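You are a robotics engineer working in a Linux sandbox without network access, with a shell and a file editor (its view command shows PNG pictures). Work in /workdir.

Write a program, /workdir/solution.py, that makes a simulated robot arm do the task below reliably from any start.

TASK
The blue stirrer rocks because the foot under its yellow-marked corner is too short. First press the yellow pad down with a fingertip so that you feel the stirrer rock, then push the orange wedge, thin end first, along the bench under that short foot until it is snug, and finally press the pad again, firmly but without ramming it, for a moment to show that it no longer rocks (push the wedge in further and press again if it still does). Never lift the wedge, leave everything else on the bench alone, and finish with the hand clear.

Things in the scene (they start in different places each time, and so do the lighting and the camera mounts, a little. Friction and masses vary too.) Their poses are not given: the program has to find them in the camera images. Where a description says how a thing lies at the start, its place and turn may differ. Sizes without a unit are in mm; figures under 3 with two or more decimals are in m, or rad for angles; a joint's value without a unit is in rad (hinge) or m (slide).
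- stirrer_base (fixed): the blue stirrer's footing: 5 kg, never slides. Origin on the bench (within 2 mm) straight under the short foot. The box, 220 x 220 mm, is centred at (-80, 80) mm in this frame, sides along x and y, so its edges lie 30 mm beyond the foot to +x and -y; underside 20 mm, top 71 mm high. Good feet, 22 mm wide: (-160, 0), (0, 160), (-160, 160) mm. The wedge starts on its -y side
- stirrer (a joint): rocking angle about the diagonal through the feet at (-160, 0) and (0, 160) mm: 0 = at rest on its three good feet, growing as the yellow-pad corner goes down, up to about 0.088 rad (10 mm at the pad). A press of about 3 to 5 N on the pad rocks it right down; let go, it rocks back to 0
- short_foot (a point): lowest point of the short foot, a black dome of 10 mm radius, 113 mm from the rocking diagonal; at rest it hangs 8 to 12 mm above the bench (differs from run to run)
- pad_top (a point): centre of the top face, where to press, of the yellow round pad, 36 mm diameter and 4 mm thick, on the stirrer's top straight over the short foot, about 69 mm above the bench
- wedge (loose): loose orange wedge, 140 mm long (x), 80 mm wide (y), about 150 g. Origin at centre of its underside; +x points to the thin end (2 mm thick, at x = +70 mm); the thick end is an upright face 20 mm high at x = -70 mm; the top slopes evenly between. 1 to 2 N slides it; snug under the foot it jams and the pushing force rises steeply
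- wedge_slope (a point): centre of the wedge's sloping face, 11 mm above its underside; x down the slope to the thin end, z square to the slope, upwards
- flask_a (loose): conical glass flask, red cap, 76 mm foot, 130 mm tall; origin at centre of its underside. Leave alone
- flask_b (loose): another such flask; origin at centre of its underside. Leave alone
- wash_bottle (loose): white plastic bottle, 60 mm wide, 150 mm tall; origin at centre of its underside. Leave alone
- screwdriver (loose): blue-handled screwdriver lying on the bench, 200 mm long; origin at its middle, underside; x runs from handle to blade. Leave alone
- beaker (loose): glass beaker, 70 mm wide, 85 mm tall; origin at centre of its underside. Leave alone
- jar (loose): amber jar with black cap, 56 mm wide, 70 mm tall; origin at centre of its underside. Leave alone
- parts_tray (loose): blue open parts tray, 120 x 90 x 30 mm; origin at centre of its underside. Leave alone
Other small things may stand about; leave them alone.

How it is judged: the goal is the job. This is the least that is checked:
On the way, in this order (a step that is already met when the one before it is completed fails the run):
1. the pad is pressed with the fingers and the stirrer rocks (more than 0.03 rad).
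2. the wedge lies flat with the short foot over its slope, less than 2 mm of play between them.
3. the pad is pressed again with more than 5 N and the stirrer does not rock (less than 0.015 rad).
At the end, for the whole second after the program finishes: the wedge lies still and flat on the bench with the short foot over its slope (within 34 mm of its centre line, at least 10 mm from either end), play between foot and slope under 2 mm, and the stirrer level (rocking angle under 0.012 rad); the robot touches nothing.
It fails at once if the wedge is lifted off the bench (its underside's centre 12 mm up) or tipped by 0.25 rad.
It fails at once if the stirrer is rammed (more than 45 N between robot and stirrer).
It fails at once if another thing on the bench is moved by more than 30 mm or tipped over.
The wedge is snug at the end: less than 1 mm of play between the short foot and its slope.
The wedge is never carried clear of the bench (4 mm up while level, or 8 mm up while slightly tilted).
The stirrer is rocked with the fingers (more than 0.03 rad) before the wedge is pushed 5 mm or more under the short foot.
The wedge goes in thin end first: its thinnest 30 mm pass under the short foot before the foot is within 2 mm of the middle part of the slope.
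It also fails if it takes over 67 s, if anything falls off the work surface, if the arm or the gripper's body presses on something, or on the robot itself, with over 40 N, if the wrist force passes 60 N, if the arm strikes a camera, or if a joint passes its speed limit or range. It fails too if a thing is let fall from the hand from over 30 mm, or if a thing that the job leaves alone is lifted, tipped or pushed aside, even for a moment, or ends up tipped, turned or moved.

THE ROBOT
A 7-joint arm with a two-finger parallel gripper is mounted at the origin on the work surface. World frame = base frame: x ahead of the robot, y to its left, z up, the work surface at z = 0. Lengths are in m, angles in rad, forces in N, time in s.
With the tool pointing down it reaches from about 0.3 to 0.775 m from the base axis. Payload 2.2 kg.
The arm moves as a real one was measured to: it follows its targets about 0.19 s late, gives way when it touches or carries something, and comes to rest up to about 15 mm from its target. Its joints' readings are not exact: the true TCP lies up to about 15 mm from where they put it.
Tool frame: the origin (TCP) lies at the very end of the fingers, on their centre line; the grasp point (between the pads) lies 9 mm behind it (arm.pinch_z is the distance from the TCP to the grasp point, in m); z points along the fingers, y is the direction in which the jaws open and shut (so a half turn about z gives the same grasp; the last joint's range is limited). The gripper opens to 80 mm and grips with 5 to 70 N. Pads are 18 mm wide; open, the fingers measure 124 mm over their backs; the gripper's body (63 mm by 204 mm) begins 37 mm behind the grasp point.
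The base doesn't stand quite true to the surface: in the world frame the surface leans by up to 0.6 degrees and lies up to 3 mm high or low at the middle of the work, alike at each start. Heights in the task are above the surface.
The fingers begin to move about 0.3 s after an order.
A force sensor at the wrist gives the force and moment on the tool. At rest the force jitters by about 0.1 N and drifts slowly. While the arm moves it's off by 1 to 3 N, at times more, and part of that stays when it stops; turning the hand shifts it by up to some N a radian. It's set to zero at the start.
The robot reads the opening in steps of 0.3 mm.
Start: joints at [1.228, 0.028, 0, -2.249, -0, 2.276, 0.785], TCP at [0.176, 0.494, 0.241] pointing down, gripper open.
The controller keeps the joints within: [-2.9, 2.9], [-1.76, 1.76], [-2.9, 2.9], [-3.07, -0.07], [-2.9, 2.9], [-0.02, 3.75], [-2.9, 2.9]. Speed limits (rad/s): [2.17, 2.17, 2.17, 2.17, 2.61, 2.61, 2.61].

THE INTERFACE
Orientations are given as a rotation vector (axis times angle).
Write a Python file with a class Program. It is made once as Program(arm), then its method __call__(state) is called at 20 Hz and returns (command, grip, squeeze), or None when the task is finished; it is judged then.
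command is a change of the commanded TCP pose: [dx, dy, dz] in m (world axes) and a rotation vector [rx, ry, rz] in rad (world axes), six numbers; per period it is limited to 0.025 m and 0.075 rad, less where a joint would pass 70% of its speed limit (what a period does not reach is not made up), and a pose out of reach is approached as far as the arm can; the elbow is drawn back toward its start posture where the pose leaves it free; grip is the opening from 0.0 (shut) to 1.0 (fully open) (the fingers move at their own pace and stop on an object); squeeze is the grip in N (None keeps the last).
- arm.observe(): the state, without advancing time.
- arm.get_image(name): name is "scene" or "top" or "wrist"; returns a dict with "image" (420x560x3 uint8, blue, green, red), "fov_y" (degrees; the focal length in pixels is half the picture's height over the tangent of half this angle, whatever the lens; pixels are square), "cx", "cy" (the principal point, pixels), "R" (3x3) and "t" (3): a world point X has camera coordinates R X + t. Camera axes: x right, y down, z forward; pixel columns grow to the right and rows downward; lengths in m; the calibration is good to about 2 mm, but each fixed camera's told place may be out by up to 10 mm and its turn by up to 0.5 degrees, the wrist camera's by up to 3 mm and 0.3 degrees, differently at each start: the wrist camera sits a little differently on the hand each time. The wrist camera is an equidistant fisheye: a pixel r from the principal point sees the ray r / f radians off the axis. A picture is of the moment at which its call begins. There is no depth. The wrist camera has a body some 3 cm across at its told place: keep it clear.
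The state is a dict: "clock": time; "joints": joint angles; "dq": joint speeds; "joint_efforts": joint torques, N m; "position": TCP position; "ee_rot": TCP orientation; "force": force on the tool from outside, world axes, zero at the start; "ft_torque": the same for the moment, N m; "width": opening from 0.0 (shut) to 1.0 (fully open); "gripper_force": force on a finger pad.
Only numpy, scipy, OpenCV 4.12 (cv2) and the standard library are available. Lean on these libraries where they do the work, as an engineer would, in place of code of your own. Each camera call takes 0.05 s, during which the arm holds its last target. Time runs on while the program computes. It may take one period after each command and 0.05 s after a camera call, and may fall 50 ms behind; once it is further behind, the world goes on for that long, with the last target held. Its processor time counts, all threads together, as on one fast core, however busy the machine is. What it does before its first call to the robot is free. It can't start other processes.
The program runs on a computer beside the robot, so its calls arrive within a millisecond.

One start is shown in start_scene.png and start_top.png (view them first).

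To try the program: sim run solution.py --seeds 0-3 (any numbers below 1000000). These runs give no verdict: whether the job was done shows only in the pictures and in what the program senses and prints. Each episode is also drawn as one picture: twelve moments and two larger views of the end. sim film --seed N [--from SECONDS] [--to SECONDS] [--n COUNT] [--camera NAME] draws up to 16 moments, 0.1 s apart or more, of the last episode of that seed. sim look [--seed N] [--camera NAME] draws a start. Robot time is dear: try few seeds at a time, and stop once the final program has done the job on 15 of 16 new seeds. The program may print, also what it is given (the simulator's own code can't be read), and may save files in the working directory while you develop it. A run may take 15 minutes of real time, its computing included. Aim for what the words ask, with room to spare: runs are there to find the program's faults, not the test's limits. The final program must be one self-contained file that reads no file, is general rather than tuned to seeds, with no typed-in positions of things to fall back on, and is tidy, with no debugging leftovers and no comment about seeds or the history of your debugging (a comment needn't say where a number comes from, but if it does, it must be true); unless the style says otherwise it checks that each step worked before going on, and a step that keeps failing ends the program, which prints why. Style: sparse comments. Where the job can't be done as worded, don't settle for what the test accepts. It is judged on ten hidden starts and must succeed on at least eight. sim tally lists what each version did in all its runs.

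View /workdir/start_scene.png

View /workdir/start_top.png

```bash
cd /workdir; ls -la; sim --help; sim run --help; sim film --help; sim look --help; nproc; python3 -V
```

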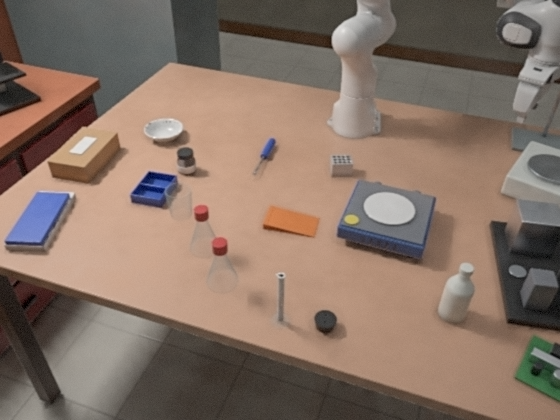

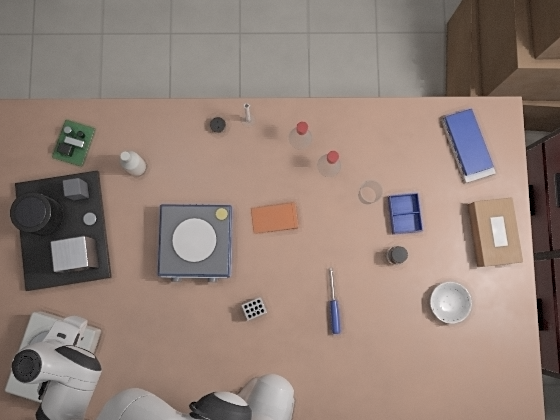

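```text
total 608
drwxr-xr-x  3 agent agent   4096 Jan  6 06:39 .
drwxr-xr-x 23 root  root    4096 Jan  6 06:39 ..
drwxr-xr-x  2 agent agent   4096 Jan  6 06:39 pics
-rw-r--r--  1 agent agent 320330 Jan  1  1970 start_scene.png
-rw-r--r--  1 agent agent 283716 Jan  1  1970 start_top.png
usage: sim [-h] {run,look,film,tally} ...

positional arguments:
  {run,look,film,tally}

options:
  -h, --help            show this help message and exit
usage: sim run [-h] [--seeds SEEDS] [--film] program

positional arguments:
  program

options:
  -h, --help     show this help message and exit
  --seeds SEEDS
  --film
usage: sim film [-h] [--seed SEED] [--from START] [--to STOP] [--n N]
                [--camera CAMERA]

options:
  -h, --help       show this help message and exit
  --seed SEED
  --from START
  --to STOP
  --n N
  --camera CAMERA
usage: sim look [-h] [--seed SEED] [--camera CAMERA]

options:
  -h, --help       show this help message and exit
  --seed SEED
  --camera CAMERA
4
Python 3.13.15
```

```bash
cd /workdir; for s in 0 1 2 3 4 5; do sim look --seed $s --camera top; done; sim look --seed 0 --camera wrist; sim look --seed 1; ls pics; python3 -c "import matplotlib; print('mpl')"; sim tally
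```

```text
picture: /workdir/pics/look_1.png
picture: /workdir/pics/look_2.png
picture: /workdir/pics/look_3.png
picture: /workdir/pics/look_4.png
picture: /workdir/pics/look_5.png
picture: /workdir/pics/look_6.png
picture: /workdir/pics/look_7.png
picture: /workdir/pics/look_8.png
look_1.png
look_2.png
look_3.png
look_4.png
look_5.png
look_6.png
look_7.png
look_8.png
no runs yet
Traceback (most recent call last):
  File "<string>", line 1, in <module>
    import matplotlib; print('mpl')
    ^^^^^^^^^^^^^^^^^
ModuleNotFoundError: No module named 'matplotlib'
```

```bash
cd /workdir; python3 -c "
import cv2,numpy as np
I=[cv2.imread(f'pics/look_{i}.png') for i in range(1,9)]
print([i.shape for i in I])
I=[cv2.resize(i,(560,420)) for i in I]+[np.zeros((420,560,3),np.uint8)]
cv2.imwrite('m.png',np.vstack([np.hstack(I[k:k+3]) for k in (0,3,6)]))"
```

View /workdir/m.png

```text
[(420, 560, 3), (420, 560, 3), (420, 560, 3), (420, 560, 3), (420, 560, 3), (420, 560, 3), (420, 560, 3), (420, 560, 3)]
```

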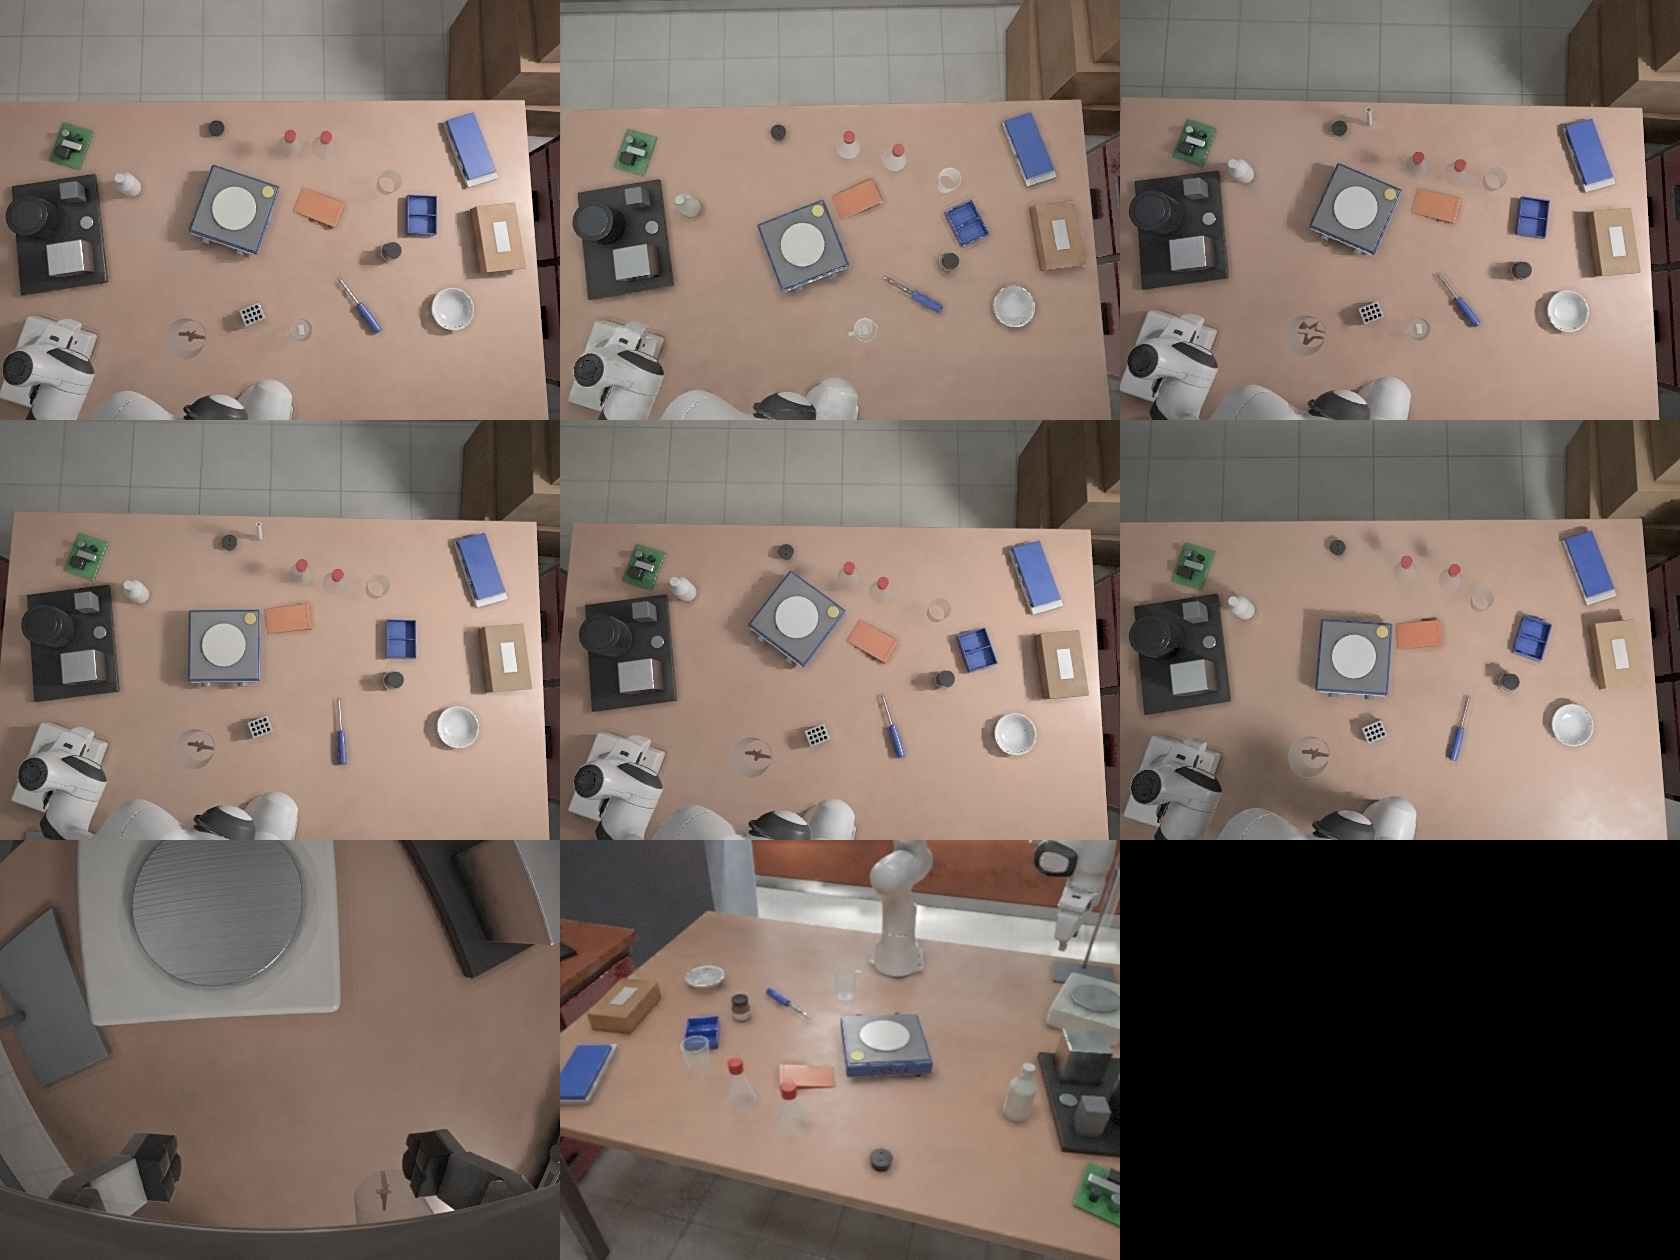

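```bash
cd /workdir; mkdir -p d; cat > probe0.py <<'E'
import numpy as np, pickle, time, cv2
from scipy.spatial.transform import Rotation as Ro
class Program:
    def __init__(s, arm):
        s.arm=arm; s.g=s.run(); s.log=[]; s.shots=[]; s.grip=0.0
    def __call__(s, st):
        s.st=st
        if not s.log: s.p=np.array(st['position']); s.R=Ro.from_rotvec(st['ee_rot'])
        s.log.append((dict(st), s.p.copy(), s.R.as_rotvec()))
        c=next(s.g,None)
        if c is None:
            pickle.dump((s.log,s.shots),open(f'/workdir/d/p0_{int(time.time()*10)%1000000}.pkl','wb')); return None
        s.p+=c[:3]; s.R=Ro.from_rotvec(c[3:])*s.R
        return c, s.grip, 20
    def shot(s,n):
        im=s.arm.get_image(n); s.shots.append((n,im,s.arm.observe())); return im
    def move(s,p,R,T):
        p0=s.p.copy(); R0=s.R; w=(R*R0.inv()).as_rotvec(); n=int(T*20)
        for i in range(1,n+1):
            u=i/n; u=u*u*(3-2*u)
            yield np.r_[p0+(p-p0)*u-s.p,(Ro.from_rotvec(w*u)*R0*s.R.inv()).as_rotvec()]
    def wait(s,T):
        for i in range(int(T*20)): yield np.zeros(6)
    def run(s):
        print(s.st, s.arm.pinch_z)
        im=s.shot('top'); s.shot('scene'); s.shot('wrist')
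        h=cv2.cvtColor(im['image'],cv2.COLOR_BGR2HSV)
        m=cv2.inRange(h,(20,80,100),(35,255,255))
        n,l,stt,c=cv2.connectedComponentsWithStats(m); k=1+np.argmax(stt[1:,4]); u=c[k]
        f=210/np.tan(np.radians(im['fov_y'])/2); R=np.array(im['R']); o=-R.T@im['t']
        d=R.T@[(u[0]-im['cx'])/f,(u[1]-im['cy'])/f,1]; pad=o+d*(0.069-o[2])/d[2]; print(pad,o)
        D=Ro.from_euler('z',np.pi/2)*Ro.from_euler('x',np.pi)
        yield from s.move(np.r_[pad[0],pad[1]-0.10,0.24],D,3.0)
        yield from s.wait(1.0); s.shot('wrist'); s.shot('top')
        yield from s.move(np.r_[pad[0],pad[1]-0.10,0.17],D,1.0)
        yield from s.wait(1.0); s.shot('wrist')
        yield from s.move(np.r_[pad[0],pad[1],0.17],D,1.0)
        yield from s.wait(1.0); s.shot('wrist')
        yield from s.move(np.r_[pad[0],pad[1],0.11],D,1.0)
        yield from s.wait(1.0); s.shot('wrist'); s.shot('scene')
        f0=s.st['force'][2]
        for i in range(120):
            if s.st['force'][2]-f0>12: break
            yield np.array([0,0,-0.0007,0,0,0])
        yield from s.wait(1.0); s.shot('wrist'); s.shot('scene')
        yield from s.move(np.r_[pad[0],pad[1],0.11],D,2.0)
        yield from s.wait(0.5)
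E
sim run probe0.py --seeds 4; ls d pics
```

```text
seed 4: ran (20.5 s)
  peaks (forces smoothed over 0.04 s; joint_speed as a share of its limit): {'wrist_N': 13.46, 'joint_speed': 0.39}
  printed:
    {'clock': 0.0, 'joints': array([ 1.22790165e+00,  2.66399126e-02, -1.25847449e-03, -2.24812634e+00,
            1.72662529e-06,  2.27647259e+00,  7.85393415e-01]), 'dq': array([-0.00081739, -0.00125214, -0.00137967,  0.00050195,  0.00109961,
           -0.00118443, -0.00017037]), 'joint_efforts': array([  0.41391473, -28.785433  ,   0.50030093,  20.71320708,
             0.46247369,   2.22183346,  -0.06639365]), 'position': array([0.17726376, 0.49456682, 0.24198522]), 'ee_rot': array([-2.56822316e+00, -1.80771253e+00, -2.22026689e-03]), 'force': array([0., 0., 0.]), 'ft_torque': array([ 0.00741448, -0.00532539,  0.0079623 ]), 'gripper_force': 0.0, 'width': 0.9994285714285716} 0.0088
    [ 0.63790938 -0.01599103  0.069     ] [ 0.29297139 -0.03012894  1.76455726]
seed 4 drawn, picture: /workdir/pics/film_1_4.png
1 run
d:
p0_177265.pkl

pics:
film_1_4.png
look_1.png
look_2.png
look_3.png
look_4.png
look_5.png
look_6.png
look_7.png
look_8.png
```

```bash
cd /workdir; cat > v.py <<'E'
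import pickle,glob,sys,numpy as np,cv2
from scipy.spatial.transform import Rotation as Ro
np.set_printoptions(precision=4,suppress=True,linewidth=200)
log,shots=pickle.load(open(sorted(glob.glob('d/p0_*'))[-1],'rb'))
I=[]
for n,im,st in shots:
    R=np.array(im['R']);o=-R.T@im['t'];T=Ro.from_rotvec(st['ee_rot']).as_matrix()
    print(n,im['fov_y'],im['cx'],im['cy'],o,st['position'])
    if n=='wrist': print('  in tool',T.T@(o-st['position']),(T.T@R.T).ravel())
    I.append(im['image'])
I=I[2:]
cv2.imwrite('m.png',np.vstack([np.hstack(I[k:k+3]) for k in (0,3,6)]))
for st,p,r in log[::3]:
    print('%.2f'%st['clock'],p*1000,(st['position']-p)*1000,st['force'].round(2),(Ro.from_rotvec(st['ee_rot'])*Ro.from_rotvec(r).inv()).as_rotvec())
E
python3 v.py
```

View /workdir/m.png

```text
top 40.6425369560272 275.39073411221256 210.40465405573434 [ 0.293  -0.0301  1.7646] [0.1773 0.4946 0.242 ]
scene 44.06961353930298 284.69709645251885 211.49377010296007 [1.5781 0.3023 0.916 ] [0.1773 0.4946 0.242 ]
wrist 65.70646984690485 279.52449954114445 208.97349245079567 [0.1954 0.5583 0.3341] [0.1773 0.4946 0.242 ]
  in tool [ 0.0662 -0.0045 -0.092 ] [ 0.0002 -0.9525 -0.3045  1.      0.0001  0.0004 -0.0003 -0.3045  0.9525]
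wrist 65.70646984690485 279.52449954114445 208.97349245079567 [ 0.6324 -0.0491  0.3294] [ 0.639  -0.115   0.2371]
  in tool [ 0.0663 -0.0045 -0.0921] [-0.0012 -0.9524 -0.3047  1.     -0.0013  0.0001 -0.0005 -0.3047  0.9524]
top 40.6425369560272 275.39073411221256 210.40465405573434 [ 0.293  -0.0301  1.7646] [ 0.6391 -0.115   0.2369]
wrist 65.70646984690485 279.52449954114445 208.97349245079567 [ 0.6332 -0.0499  0.2624] [ 0.6375 -0.1151  0.1696]
  in tool [ 0.0662 -0.0045 -0.0921] [ 0.0002 -0.9525 -0.3045  1.      0.0001  0.0004 -0.0003 -0.3045  0.9525]
wrist 65.70646984690485 279.52449954114445 208.97349245079567 [0.6383 0.0499 0.2602] [ 0.6423 -0.0154  0.1675]
  in tool [ 0.0663 -0.0045 -0.092 ] [ 0.0003 -0.9526 -0.3043  1.      0.0001  0.0004 -0.0003 -0.3043  0.9526]
wrist 65.70646984690485 279.52449954114445 208.97349245079567 [0.6323 0.0498 0.204 ] [ 0.6364 -0.0158  0.1115]
  in tool [ 0.0662 -0.0044 -0.092 ] [ 0.0002 -0.9525 -0.3045  1.      0.0001  0.0004 -0.0003 -0.3045  0.9525]
scene 44.06961353930298 284.69709645251885 211.49377010296007 [1.5781 0.3023 0.916 ] [ 0.6364 -0.0158  0.1115]
wrist 65.70646984690485 279.52449954114445 208.97349245079567 [0.6313 0.0447 0.1553] [ 0.6359 -0.0215  0.0632]
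  in tool [ 0.0662 -0.0045 -0.092 ] [ 0.0002 -0.9525 -0.3045  1.      0.0001  0.0004 -0.0003 -0.3045  0.9525]
scene 44.06961353930298 284.69709645251885 211.49377010296007 [1.5781 0.3023 0.916 ] [ 0.6359 -0.0215  0.0632]
0.00 [177.2638 494.5668 241.9852] [0. 0. 0.] [0. 0. 0.] [-0. -0. -0.]
0.30 [180.6034 490.1403 241.9708] [-3.2756  4.4022  0.0145] [ 0.06 -0.23  0.07] [ 0.     -0.     -0.0026]
0.45 [190.1618 477.4712 241.9296] [-10.5243  16.104   -0.0781] [-0.35  0.81  0.45] [-0.0003 -0.     -0.0129]
0.60 [205.248  457.4754 241.8646] [-16.778   29.1782  -2.0972] [-0.21  0.71 -0.05] [-0.0055  0.0017 -0.0215]
0.75 [225.1709 431.0688 241.7788] [-20.7301  38.8857  -3.9721] [-0.56  1.13 -0.18] [-0.0131  0.0052 -0.0289]
0.90 [249.2396 399.1672 241.675 ] [-23.8558  45.8528  -4.0586] [ 0.99  1.17 -0.34] [-0.0178  0.0107 -0.0364]
1.05 [276.7632 362.6863 241.5564] [-26.6229  50.7745  -3.2196] [0.32 1.42 0.51] [-0.0203  0.0151 -0.0425]
1.20 [307.0507 322.5421 241.4259] [-28.7916  54.0991  -2.4594] [-0.16  0.28 -0.62] [-0.0202  0.0163 -0.047 ]
1.35 [339.411  279.6505 241.2864] [-30.8011  55.8469  -1.9358] [ 0.58  0.32 -0.22] [-0.0188  0.0168 -0.0504]
1.50 [373.1533 234.9271 241.141 ] [-32.8476  56.3144  -1.3187] [ 0.88  0.09 -1.49] [-0.0158  0.0171 -0.0528]
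1.65 [407.5866 189.2879 240.9926] [-35.045   55.8878  -0.5089] [ 0.04 -0.51  0.82] [-0.0109  0.0169 -0.0541]
1.80 [442.0198 143.6487 240.8442] [-40.0384  53.9701  -0.7174] [ 0.78 -0.36 -0.38] [-0.0012  0.0155 -0.054 ]
1.95 [475.7621  98.9253 240.6988] [-45.469   51.3184   2.0862] [-0.27 -0.13  0.93] [ 0.0087  0.0099 -0.0512]
2.10 [508.1225  56.0336 240.5593] [-47.1805  47.7799   5.4002] [-0.15 -0.65  0.65] [ 0.0066 -0.0027 -0.045 ]
2.25 [538.4099  15.8895 240.4288] [-46.6968  45.3066   7.0641] [-0.11 -0.63  0.13] [ 0.0074 -0.0125 -0.0417]
2.40 [565.9335 -20.5914 240.3102] [-43.3798  42.1697   7.359 ] [ 0.7  -0.48 -0.83] [ 0.0062 -0.0246 -0.0388]
2.55 [590.0022 -52.493  240.2065] [-39.1951  37.0006   6.6905] [ 0.13 -0.48 -0.23] [-0.     -0.0303 -0.0356]
2.70 [609.9252 -78.8996 240.1206] [-34.5224  29.5969   6.2964] [ 0.73 -0.77 -0.34] [-0.0077 -0.0286 -0.0321]
2.85 [625.0113 -98.8954 240.0556] [-28.4665  22.219    5.6823] [ 0.63 -0.11 -0.09] [-0.0137 -0.0254 -0.0268]
3.00 [ 634.5697 -111.5645  240.0144] [-20.986   14.034    4.2588] [ 0.5   0.01 -0.34] [-0.0182 -0.0216 -0.0206]
3.15 [ 637.9094 -115.991   240.    ] [-12.0421   4.3152   2.3678] [ 0.66 -0.2   0.36] [-0.0215 -0.0183 -0.0139]
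3.30 [ 637.9094 -115.991   240.    ] [-4.9271 -1.8423  0.467 ] [ 0.93 -0.36  0.46] [-0.0212 -0.0167 -0.0101]
3.45 [ 637.9094 -115.991   240.    ] [-1.9561 -1.1983 -0.6496] [ 1.21 -0.35  0.08] [-0.0151 -0.0176 -0.0085]
3.60 [ 637.9094 -115.991   240.    ] [-0.6626  0.6639 -0.9388] [0.85 0.16 0.05] [-0.0077 -0.0194 -0.0063]
3.75 [ 637.9094 -115.991   240.    ] [ 0.1024  1.5294 -1.4396] [0.54 0.14 0.25] [-0.0008 -0.0205 -0.0056]
3.90 [ 637.9094 -115.991   240.    ] [ 0.4962  1.4503 -2.0054] [ 0.23  0.22 -0.15] [ 0.0024 -0.0203 -0.0032]
4.05 [ 637.9094 -115.991   240.    ] [ 0.7943  1.1939 -2.5103] [ 0.42 -0.06 -0.07] [ 0.0035 -0.0197  0.0006]
4.30 [ 637.9094 -115.991   239.4925] [ 1.2292  0.8813 -2.6529] [ 0.31 -0.07 -0.19] [ 0.0047 -0.0188  0.0069]
4.45 [ 637.9094 -115.991   232.72  ] [1.2292 0.741  3.7318] [ 0.28 -0.14  0.01] [ 0.0053 -0.0182  0.0089]
4.60 [ 637.9094 -115.991   220.2775] [ 1.0243  1.2134 14.5972] [0.27 0.08 0.23] [ 0.0073 -0.0158  0.011 ]
4.75 [ 637.9094 -115.991   205.    ] [-0.241   1.523  22.6015] [ 0.7  -0.24  0.87] [ 0.011  -0.0049  0.0111]
4.90 [ 637.9094 -115.991   189.7225] [-0.8454  1.3562 23.9441] [0.88 0.03 0.03] [0.0123 0.0024 0.0108]
5.05 [ 637.9094 -115.991   177.28  ] [-0.8558  1.1647 19.4847] [ 0.54  0.43 -0.52] [0.0116 0.0049 0.0107]
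5.20 [ 637.9094 -115.991   170.5075] [-0.8585  1.1406 11.5938] [ 0.4  -0.14 -0.52] [0.0109 0.0071 0.0108]
5.35 [ 637.9094 -115.991   170.    ] [-0.7379  1.0752  3.2185] [ 0.14 -0.23 -0.61] [0.0105 0.009  0.0108]
5.50 [ 637.9094 -115.991   170.    ] [-0.6623  1.0222  1.056 ] [0.41 0.07 0.44] [0.0107 0.0097 0.0108]
5.65 [ 637.9094 -115.991   170.    ] [-0.5358  0.8866  0.7497] [ 0.56  0.13 -0.04] [0.0106 0.0093 0.0106]
5.80 [ 637.9094 -115.991   170.    ] [-0.4923  0.855   0.4395] [ 0.37 -0.03  0.01] [0.0105 0.0093 0.0106]
5.95 [ 637.9094 -115.991   170.    ] [-0.4664  0.8642  0.1517] [0.25 0.1  0.03] [0.0104 0.0095 0.0106]
6.10 [ 637.9094 -115.991   170.    ] [-0.4531  0.8569 -0.1127] [ 0.32  0.33 -0.09] [0.0104 0.0096 0.0106]
6.25 [ 637.9094 -115.991   170.    ] [-0.4409  0.8485 -0.3423] [ 0.28 -0.09 -0.02] [0.0104 0.0097 0.0106]
6.45 [ 637.9094 -109.916   170.    ] [-0.4078 -5.1309 -0.5798] [ 0.45 -0.23  0.03] [0.0105 0.0098 0.0104]
6.60 [637.9094 -94.391  170.    ] [  0.2185 -16.9922  -0.8215] [ 0.32 -0.47  0.21] [0.011  0.0101 0.0097]
6.75 [637.9094 -73.466  170.    ] [  2.1792 -25.8886  -1.3154] [ 0.11 -0.46  0.08] [0.014  0.0101 0.0091]
6.90 [637.9094 -51.191  170.    ] [  4.3604 -28.9024  -2.3076] [ 1.03 -0.09  0.09] [0.0157 0.0104 0.0091]
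7.05 [637.9094 -31.616  170.    ] [  5.4086 -24.8388  -3.1171] [0.51 0.15 0.23] [0.0157 0.0112 0.0103]
7.20 [637.9094 -18.791  170.    ] [  5.4637 -15.6824  -3.0804] [ 0.26  0.19 -0.11] [0.015  0.0118 0.0115]
7.35 [637.9094 -15.991  170.    ] [ 5.0603 -3.5382 -2.6972] [0.53 0.58 0.07] [0.014 0.012 0.012]
7.50 [637.9094 -15.991  170.    ] [ 4.6627  1.2298 -2.4383] [ 0.21  0.37 -0.15] [0.013  0.0121 0.0115]
7.65 [637.9094 -15.991  170.    ] [ 4.4902  1.0847 -2.411 ] [ 0.28 -0.16 -0.16] [0.0123 0.0122 0.0108]
7.80 [637.9094 -15.991  170.    ] [ 4.4428  0.9761 -2.467 ] [ 0.43  0.1  -0.16] [0.0116 0.0122 0.0106]
7.95 [637.9094 -15.991  170.    ] [ 4.4291  0.8732 -2.4795] [ 0.43  0.23 -0.37] [0.0109 0.0123 0.0105]
8.10 [637.9094 -15.991  170.    ] [ 4.4254  0.7724 -2.4804] [ 0.36 -0.07 -0.2 ] [0.0102 0.0123 0.0104]
8.25 [637.9094 -15.991  170.    ] [ 4.4191  0.6651 -2.4846] [ 0.53  0.05 -0.22] [0.0096 0.0124 0.0104]
8.45 [637.9094 -15.991  168.32  ] [ 4.4098  0.3993 -0.8044] [ 0.46  0.21 -0.26] [0.0088 0.0124 0.0102]
8.60 [637.9094 -15.991  160.625 ] [4.1914 0.2452 6.2588] [ 0.46 -0.22 -0.24] [0.0086 0.0116 0.01  ]
8.75 [637.9094 -15.991  148.88  ] [ 2.6353  0.2355 14.6654] [ 0.44  0.06 -0.09] [0.0085 0.0098 0.0098]
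8.90 [637.9094 -15.991  135.515 ] [ 0.4302  0.2718 20.4705] [0.6  0.37 0.57] [0.0084 0.0081 0.0097]
9.05 [637.9094 -15.991  122.96  ] [-0.7824  0.271  20.6378] [-0.29  0.09  0.54] [0.0078 0.0079 0.0097]
9.20 [637.9094 -15.991  113.645 ] [-1.2343  0.2156 16.0663] [-0.    0.3   0.42] [0.0072 0.009  0.0097]
9.35 [637.9094 -15.991  110.    ] [-1.3429  0.1614  8.3321] [ 0.11 -0.03  0.24] [0.0066 0.0103 0.0098]
9.50 [637.9094 -15.991  110.    ] [-1.6151  0.1407  2.2348] [ 0.4  -0.25 -0.18] [0.0064 0.0117 0.0098]
9.65 [637.9094 -15.991  110.    ] [-1.6069  0.1837  1.4806] [ 0.47 -0.23  0.28] [0.0065 0.0116 0.0098]
9.80 [637.9094 -15.991  110.    ] [-1.5433  0.2059  1.5028] [ 0.43 -0.16  0.18] [0.0065 0.0114 0.0098]
9.95 [637.9094 -15.991  110.    ] [-1.5362  0.201   1.4991] [ 0.53 -0.44 -0.06] [0.0065 0.0113 0.0097]
10.10 [637.9094 -15.991  110.    ] [-1.5415  0.1975  1.4847] [ 0.61 -0.12  0.2 ] [0.0065 0.0114 0.0097]
10.25 [637.9094 -15.991  110.    ] [-1.5401  0.198   1.4855] [ 0.42 -0.2   0.21] [0.0065 0.0114 0.0098]
10.50 [637.9094 -15.991  109.3   ] [-1.5455  0.1982  2.1762] [ 0.34 -0.34  0.01] [0.0065 0.0114 0.0097]
10.65 [637.9094 -15.991  107.2   ] [-1.5122  0.1855  4.2855] [ 0.36 -0.24  0.05] [0.0065 0.0112 0.0097]
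10.80 [637.9094 -15.991  105.1   ] [-1.3981  0.1809  6.1458] [ 0.53 -0.4   0.3 ] [0.0065 0.0107 0.0096]
10.95 [637.9094 -15.991  103.    ] [-1.3402  0.1558  6.7615] [0.5  0.09 0.34] [0.0064 0.0104 0.0096]
11.10 [637.9094 -15.991  100.9   ] [-1.3851  0.1321  6.5185] [0.27 0.15 0.07] [0.0063 0.0105 0.0096]
11.25 [637.9094 -15.991   98.8   ] [-1.4508  0.1198  6.2404] [0.31 0.08 0.02] [0.0061 0.0107 0.0096]
11.40 [637.9094 -15.991   96.7   ] [-1.4966  0.1137  6.1904] [0.23 0.27 0.09] [0.006  0.0108 0.0096]
11.55 [637.9094 -15.991   94.6   ] [-1.5355  0.1073  6.242 ] [0.42 0.06 0.04] [0.006  0.0108 0.0096]
11.70 [637.9094 -15.991   92.5   ] [-1.587   0.0946  6.2823] [ 0.34  0.22 -0.25] [0.0059 0.0108 0.0096]
11.85 [637.9094 -15.991   90.4   ] [-1.6492  0.0919  6.2908] [ 0.42 -0.14  0.35] [0.0058 0.0108 0.0096]
12.00 [637.9094 -15.991   88.3   ] [-1.7177  0.0749  6.287 ] [ 0.58 -0.2   0.11] [0.0057 0.0108 0.0096]
12.15 [637.9094 -15.991   86.2   ] [-1.798   0.0674  6.2854] [ 0.39 -0.12  0.09] [0.0056 0.0109 0.0096]
12.30 [637.9094 -15.991   84.1   ] [-1.8856  0.0669  6.2844] [ 0.31 -0.13 -0.01] [0.0055 0.0109 0.0096]
12.45 [637.9094 -15.991   82.    ] [-1.9768  0.0545  6.2945] [ 0.33  0.01 -0.02] [0.0054 0.0109 0.0096]
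12.60 [637.9094 -15.991   79.9   ] [-2.0833  0.0482  6.2961] [0.37 0.2  0.04] [0.0053 0.0109 0.0096]
12.75 [637.9094 -15.991   77.8   ] [-2.1934  0.0416  6.3031] [0.08 0.01 0.35] [0.0052 0.011  0.0096]
12.90 [637.9094 -15.991   75.7   ] [-2.3131  0.0348  6.3059] [ 0.34 -0.06  0.24] [0.0051 0.011  0.0096]
13.05 [637.9094 -15.991   73.6   ] [-2.4446  0.0304  6.3048] [0.09 0.03 0.43] [0.005  0.0111 0.0096]
13.20 [637.9094 -15.991   71.5   ] [-2.579   0.0293  6.3148] [0.51 0.18 0.29] [0.0049 0.0111 0.0096]
13.35 [637.9094 -15.991   69.4   ] [-2.7234  0.0267  6.3223] [0.12 0.12 0.43] [0.0048 0.0111 0.0096]
13.50 [637.9094 -15.991   67.3   ] [-2.88    0.0158  6.3284] [ 0.13  0.03 -0.11] [0.0047 0.0112 0.0096]
13.65 [637.9094 -15.991   65.2   ] [-2.8276 -0.0514  8.0908] [-1.45  0.09  3.14] [0.0045 0.0108 0.0095]
13.80 [637.9094 -15.991   63.1   ] [-2.8358 -0.0504 10.1668] [-1.47  0.15  3.65] [0.0045 0.0108 0.0093]
13.95 [637.9094 -15.991   61.    ] [-2.8367 -0.1913 11.9793] [-1.4  -0.03  4.01] [0.0044 0.0107 0.0092]
14.10 [637.9094 -15.991   58.9   ] [-2.7421 -0.7881 13.0367] [-1.26 -0.45  4.32] [0.0039 0.0099 0.0088]
14.25 [637.9094 -15.991   56.8   ] [-2.6029 -1.6777 13.5906] [-0.88 -0.98  4.36] [0.0033 0.0086 0.0081]
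14.40 [637.9094 -15.991   54.7   ] [-2.4575 -2.5628 14.1256] [-0.76 -1.47  4.71] [0.0027 0.0072 0.0074]
14.55 [637.9094 -15.991   52.6   ] [-2.329  -3.3694 14.7833] [-0.76 -1.53  5.27] [0.0021 0.006  0.0068]
14.70 [637.9094 -15.991   50.5   ] [-2.2015 -4.1358 15.4624] [-0.81 -2.07  5.32] [0.0016 0.0047 0.0062]
14.85 [637.9094 -15.991   48.4   ] [-2.0685 -4.9272 16.0852] [-0.52 -2.9   5.82] [0.001  0.0034 0.0057]
15.00 [637.9094 -15.991   46.3   ] [-1.9684 -5.4426 17.2103] [-2.31 -2.38  8.45] [0.0006 0.0024 0.0053]
15.15 [637.9094 -15.991   44.2   ] [-1.9709 -5.4506 19.3008] [-2.29 -2.36  8.53] [0.0006 0.0024 0.0052]
15.30 [637.9094 -15.991   42.1   ] [-1.9957 -5.444  21.3312] [-2.13 -2.28  9.29] [0.0006 0.0025 0.0053]
15.45 [637.9094 -15.991   40.    ] [-1.9998 -5.4664 23.348 ] [-2.78 -2.53 11.02] [0.0006 0.0025 0.0053]
15.60 [637.9094 -15.991   37.9   ] [-2.0021 -5.4902 25.3695] [-3.44 -2.6  12.19] [0.0005 0.0025 0.0053]
15.75 [637.9094 -15.991   37.9   ] [-2.0051 -5.5027 25.3172] [-3.74 -2.26 12.94] [0.0005 0.0025 0.0053]
15.90 [637.9094 -15.991   37.9   ] [-2.0017 -5.5152 25.3255] [-3.58 -2.6  12.71] [0.0005 0.0024 0.0053]
16.05 [637.9094 -15.991   37.9   ] [-2.0034 -5.5097 25.3242] [-3.75 -2.55 12.68] [0.0005 0.0024 0.0054]
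16.20 [637.9094 -15.991   37.9   ] [-2.0029 -5.5114 25.3238] [-3.82 -2.58 12.63] [0.0005 0.0024 0.0054]
16.35 [637.9094 -15.991   37.9   ] [-2.0026 -5.507  25.3221] [-3.7  -2.69 12.62] [0.0004 0.0024 0.0054]
16.50 [637.9094 -15.991   37.9   ] [-2.0057 -5.5103 25.3194] [-3.5  -2.22 12.77] [0.0004 0.0025 0.0054]
16.75 [637.9094 -15.991   38.0329] [-2.0039 -5.5177 25.1891] [-3.76 -2.62 12.86] [0.0004 0.0025 0.0054]
16.90 [637.9094 -15.991   39.9188] [-2.0017 -5.5129 23.3038] [-3.65 -2.68 12.64] [0.0004 0.0024 0.0054]
17.05 [637.9094 -15.991   43.7514] [-2.0028 -5.5148 19.4736] [-3.41 -2.52 12.85] [0.0004 0.0024 0.0054]
17.20 [637.9094 -15.991   49.1656] [-1.9556 -5.5141 14.1013] [-4.44 -2.33 12.2 ] [0.0004 0.0023 0.0055]
17.35 [637.9094 -15.991   55.7966] [-1.8706 -5.4923  7.6729] [-4.58 -2.05  9.65] [0.0004 0.002  0.0055]
17.50 [637.9094 -15.991   63.2792] [-1.7609 -5.4284  0.4438] [-4.55 -2.08  6.25] [0.0004 0.0016 0.0056]
17.65 [637.9094 -15.991   71.2485] [-1.5116 -5.1293 -6.9551] [-1.76 -1.08  2.51] [0.0006 0.0007 0.0061]
17.80 [637.9094 -15.991   79.3395] [  0.1236  -2.9703 -11.372 ] [-4.64 -0.39  4.15] [ 0.0024 -0.0048  0.0086]
17.95 [637.9094 -15.991   87.1871] [  2.3168  -0.0859 -12.5576] [0.66 0.42 0.29] [ 0.0047 -0.0122  0.0106]
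18.10 [637.9094 -15.991   94.4264] [  4.1014   0.3257 -13.3443] [ 0.4  -0.32  0.08] [ 0.0051 -0.0185  0.0108]
18.25 [637.9094 -15.991  100.6923] [  4.5943   0.3838 -13.2019] [ 0.27 -0.47 -0.51] [ 0.0053 -0.0192  0.0108]
18.40 [637.9094 -15.991  105.6199] [  4.9444   0.4496 -11.4528] [ 0.06 -0.33  0.19] [ 0.0056 -0.0194  0.0109]
18.55 [637.9094 -15.991  108.8441] [ 5.209   0.5111 -8.939 ] [ 0.13 -0.28  0.1 ] [ 0.0059 -0.0197  0.011 ]
18.70 [637.9094 -15.991  110.    ] [ 5.366   0.5535 -6.1843] [-0.19 -0.11  0.11] [ 0.006 -0.02   0.011]
18.85 [637.9094 -15.991  110.    ] [ 5.4561  0.5611 -4.4209] [ 0.14 -0.02  0.06] [ 0.0061 -0.0203  0.011 ]
19.00 [637.9094 -15.991  110.    ] [ 5.4327  0.5672 -4.2911] [0.19 0.03 0.16] [ 0.0061 -0.0201  0.011 ]
19.15 [637.9094 -15.991  110.    ] [ 5.4149  0.5617 -4.2968] [ 0.17 -0.07  0.15] [ 0.0061 -0.0201  0.011 ]
```

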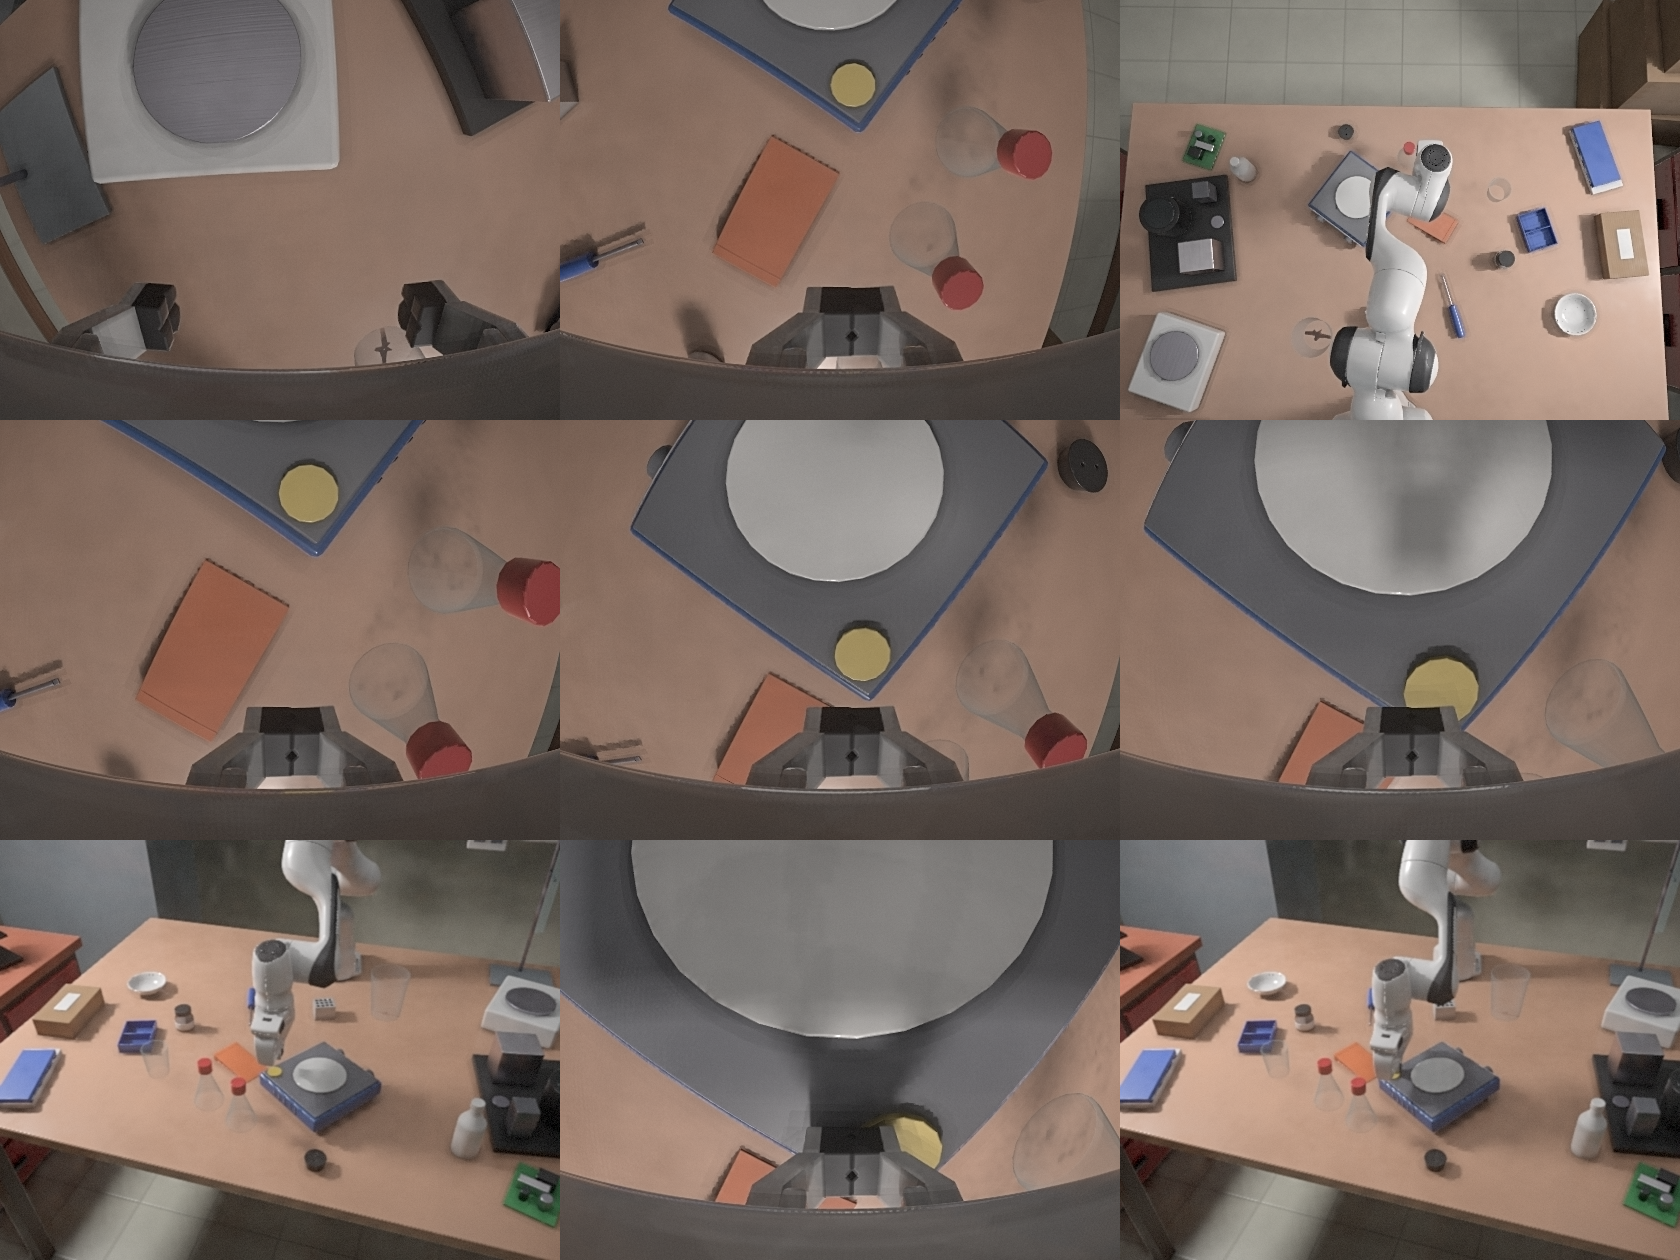

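```bash
cd /workdir; time (for s in $(seq 6 45); do sim look --seed $s --camera top >/dev/null; done); python3 -c "
import cv2,numpy as np
I=[cv2.imread(f'pics/look_{i}.png')[100:340,170:470] for i in range(9,49)]
for k,i in enumerate(I): cv2.putText(i,str(k+6),(5,230),0,0.7,(0,0,0),2)
for j in (0,1): cv2.imwrite(f'm{j}.png',cv2.resize(np.vstack([np.hstack(I[20*j+k:20*j+k+5]) for k in (0,5,10,15)]),None,fx=1.25,fy=1.25))"
```

View /workdir/m0.png

View /workdir/m1.png

```text

real	2m20.629s
user	0m1.557s
sys	0m0.337s
```

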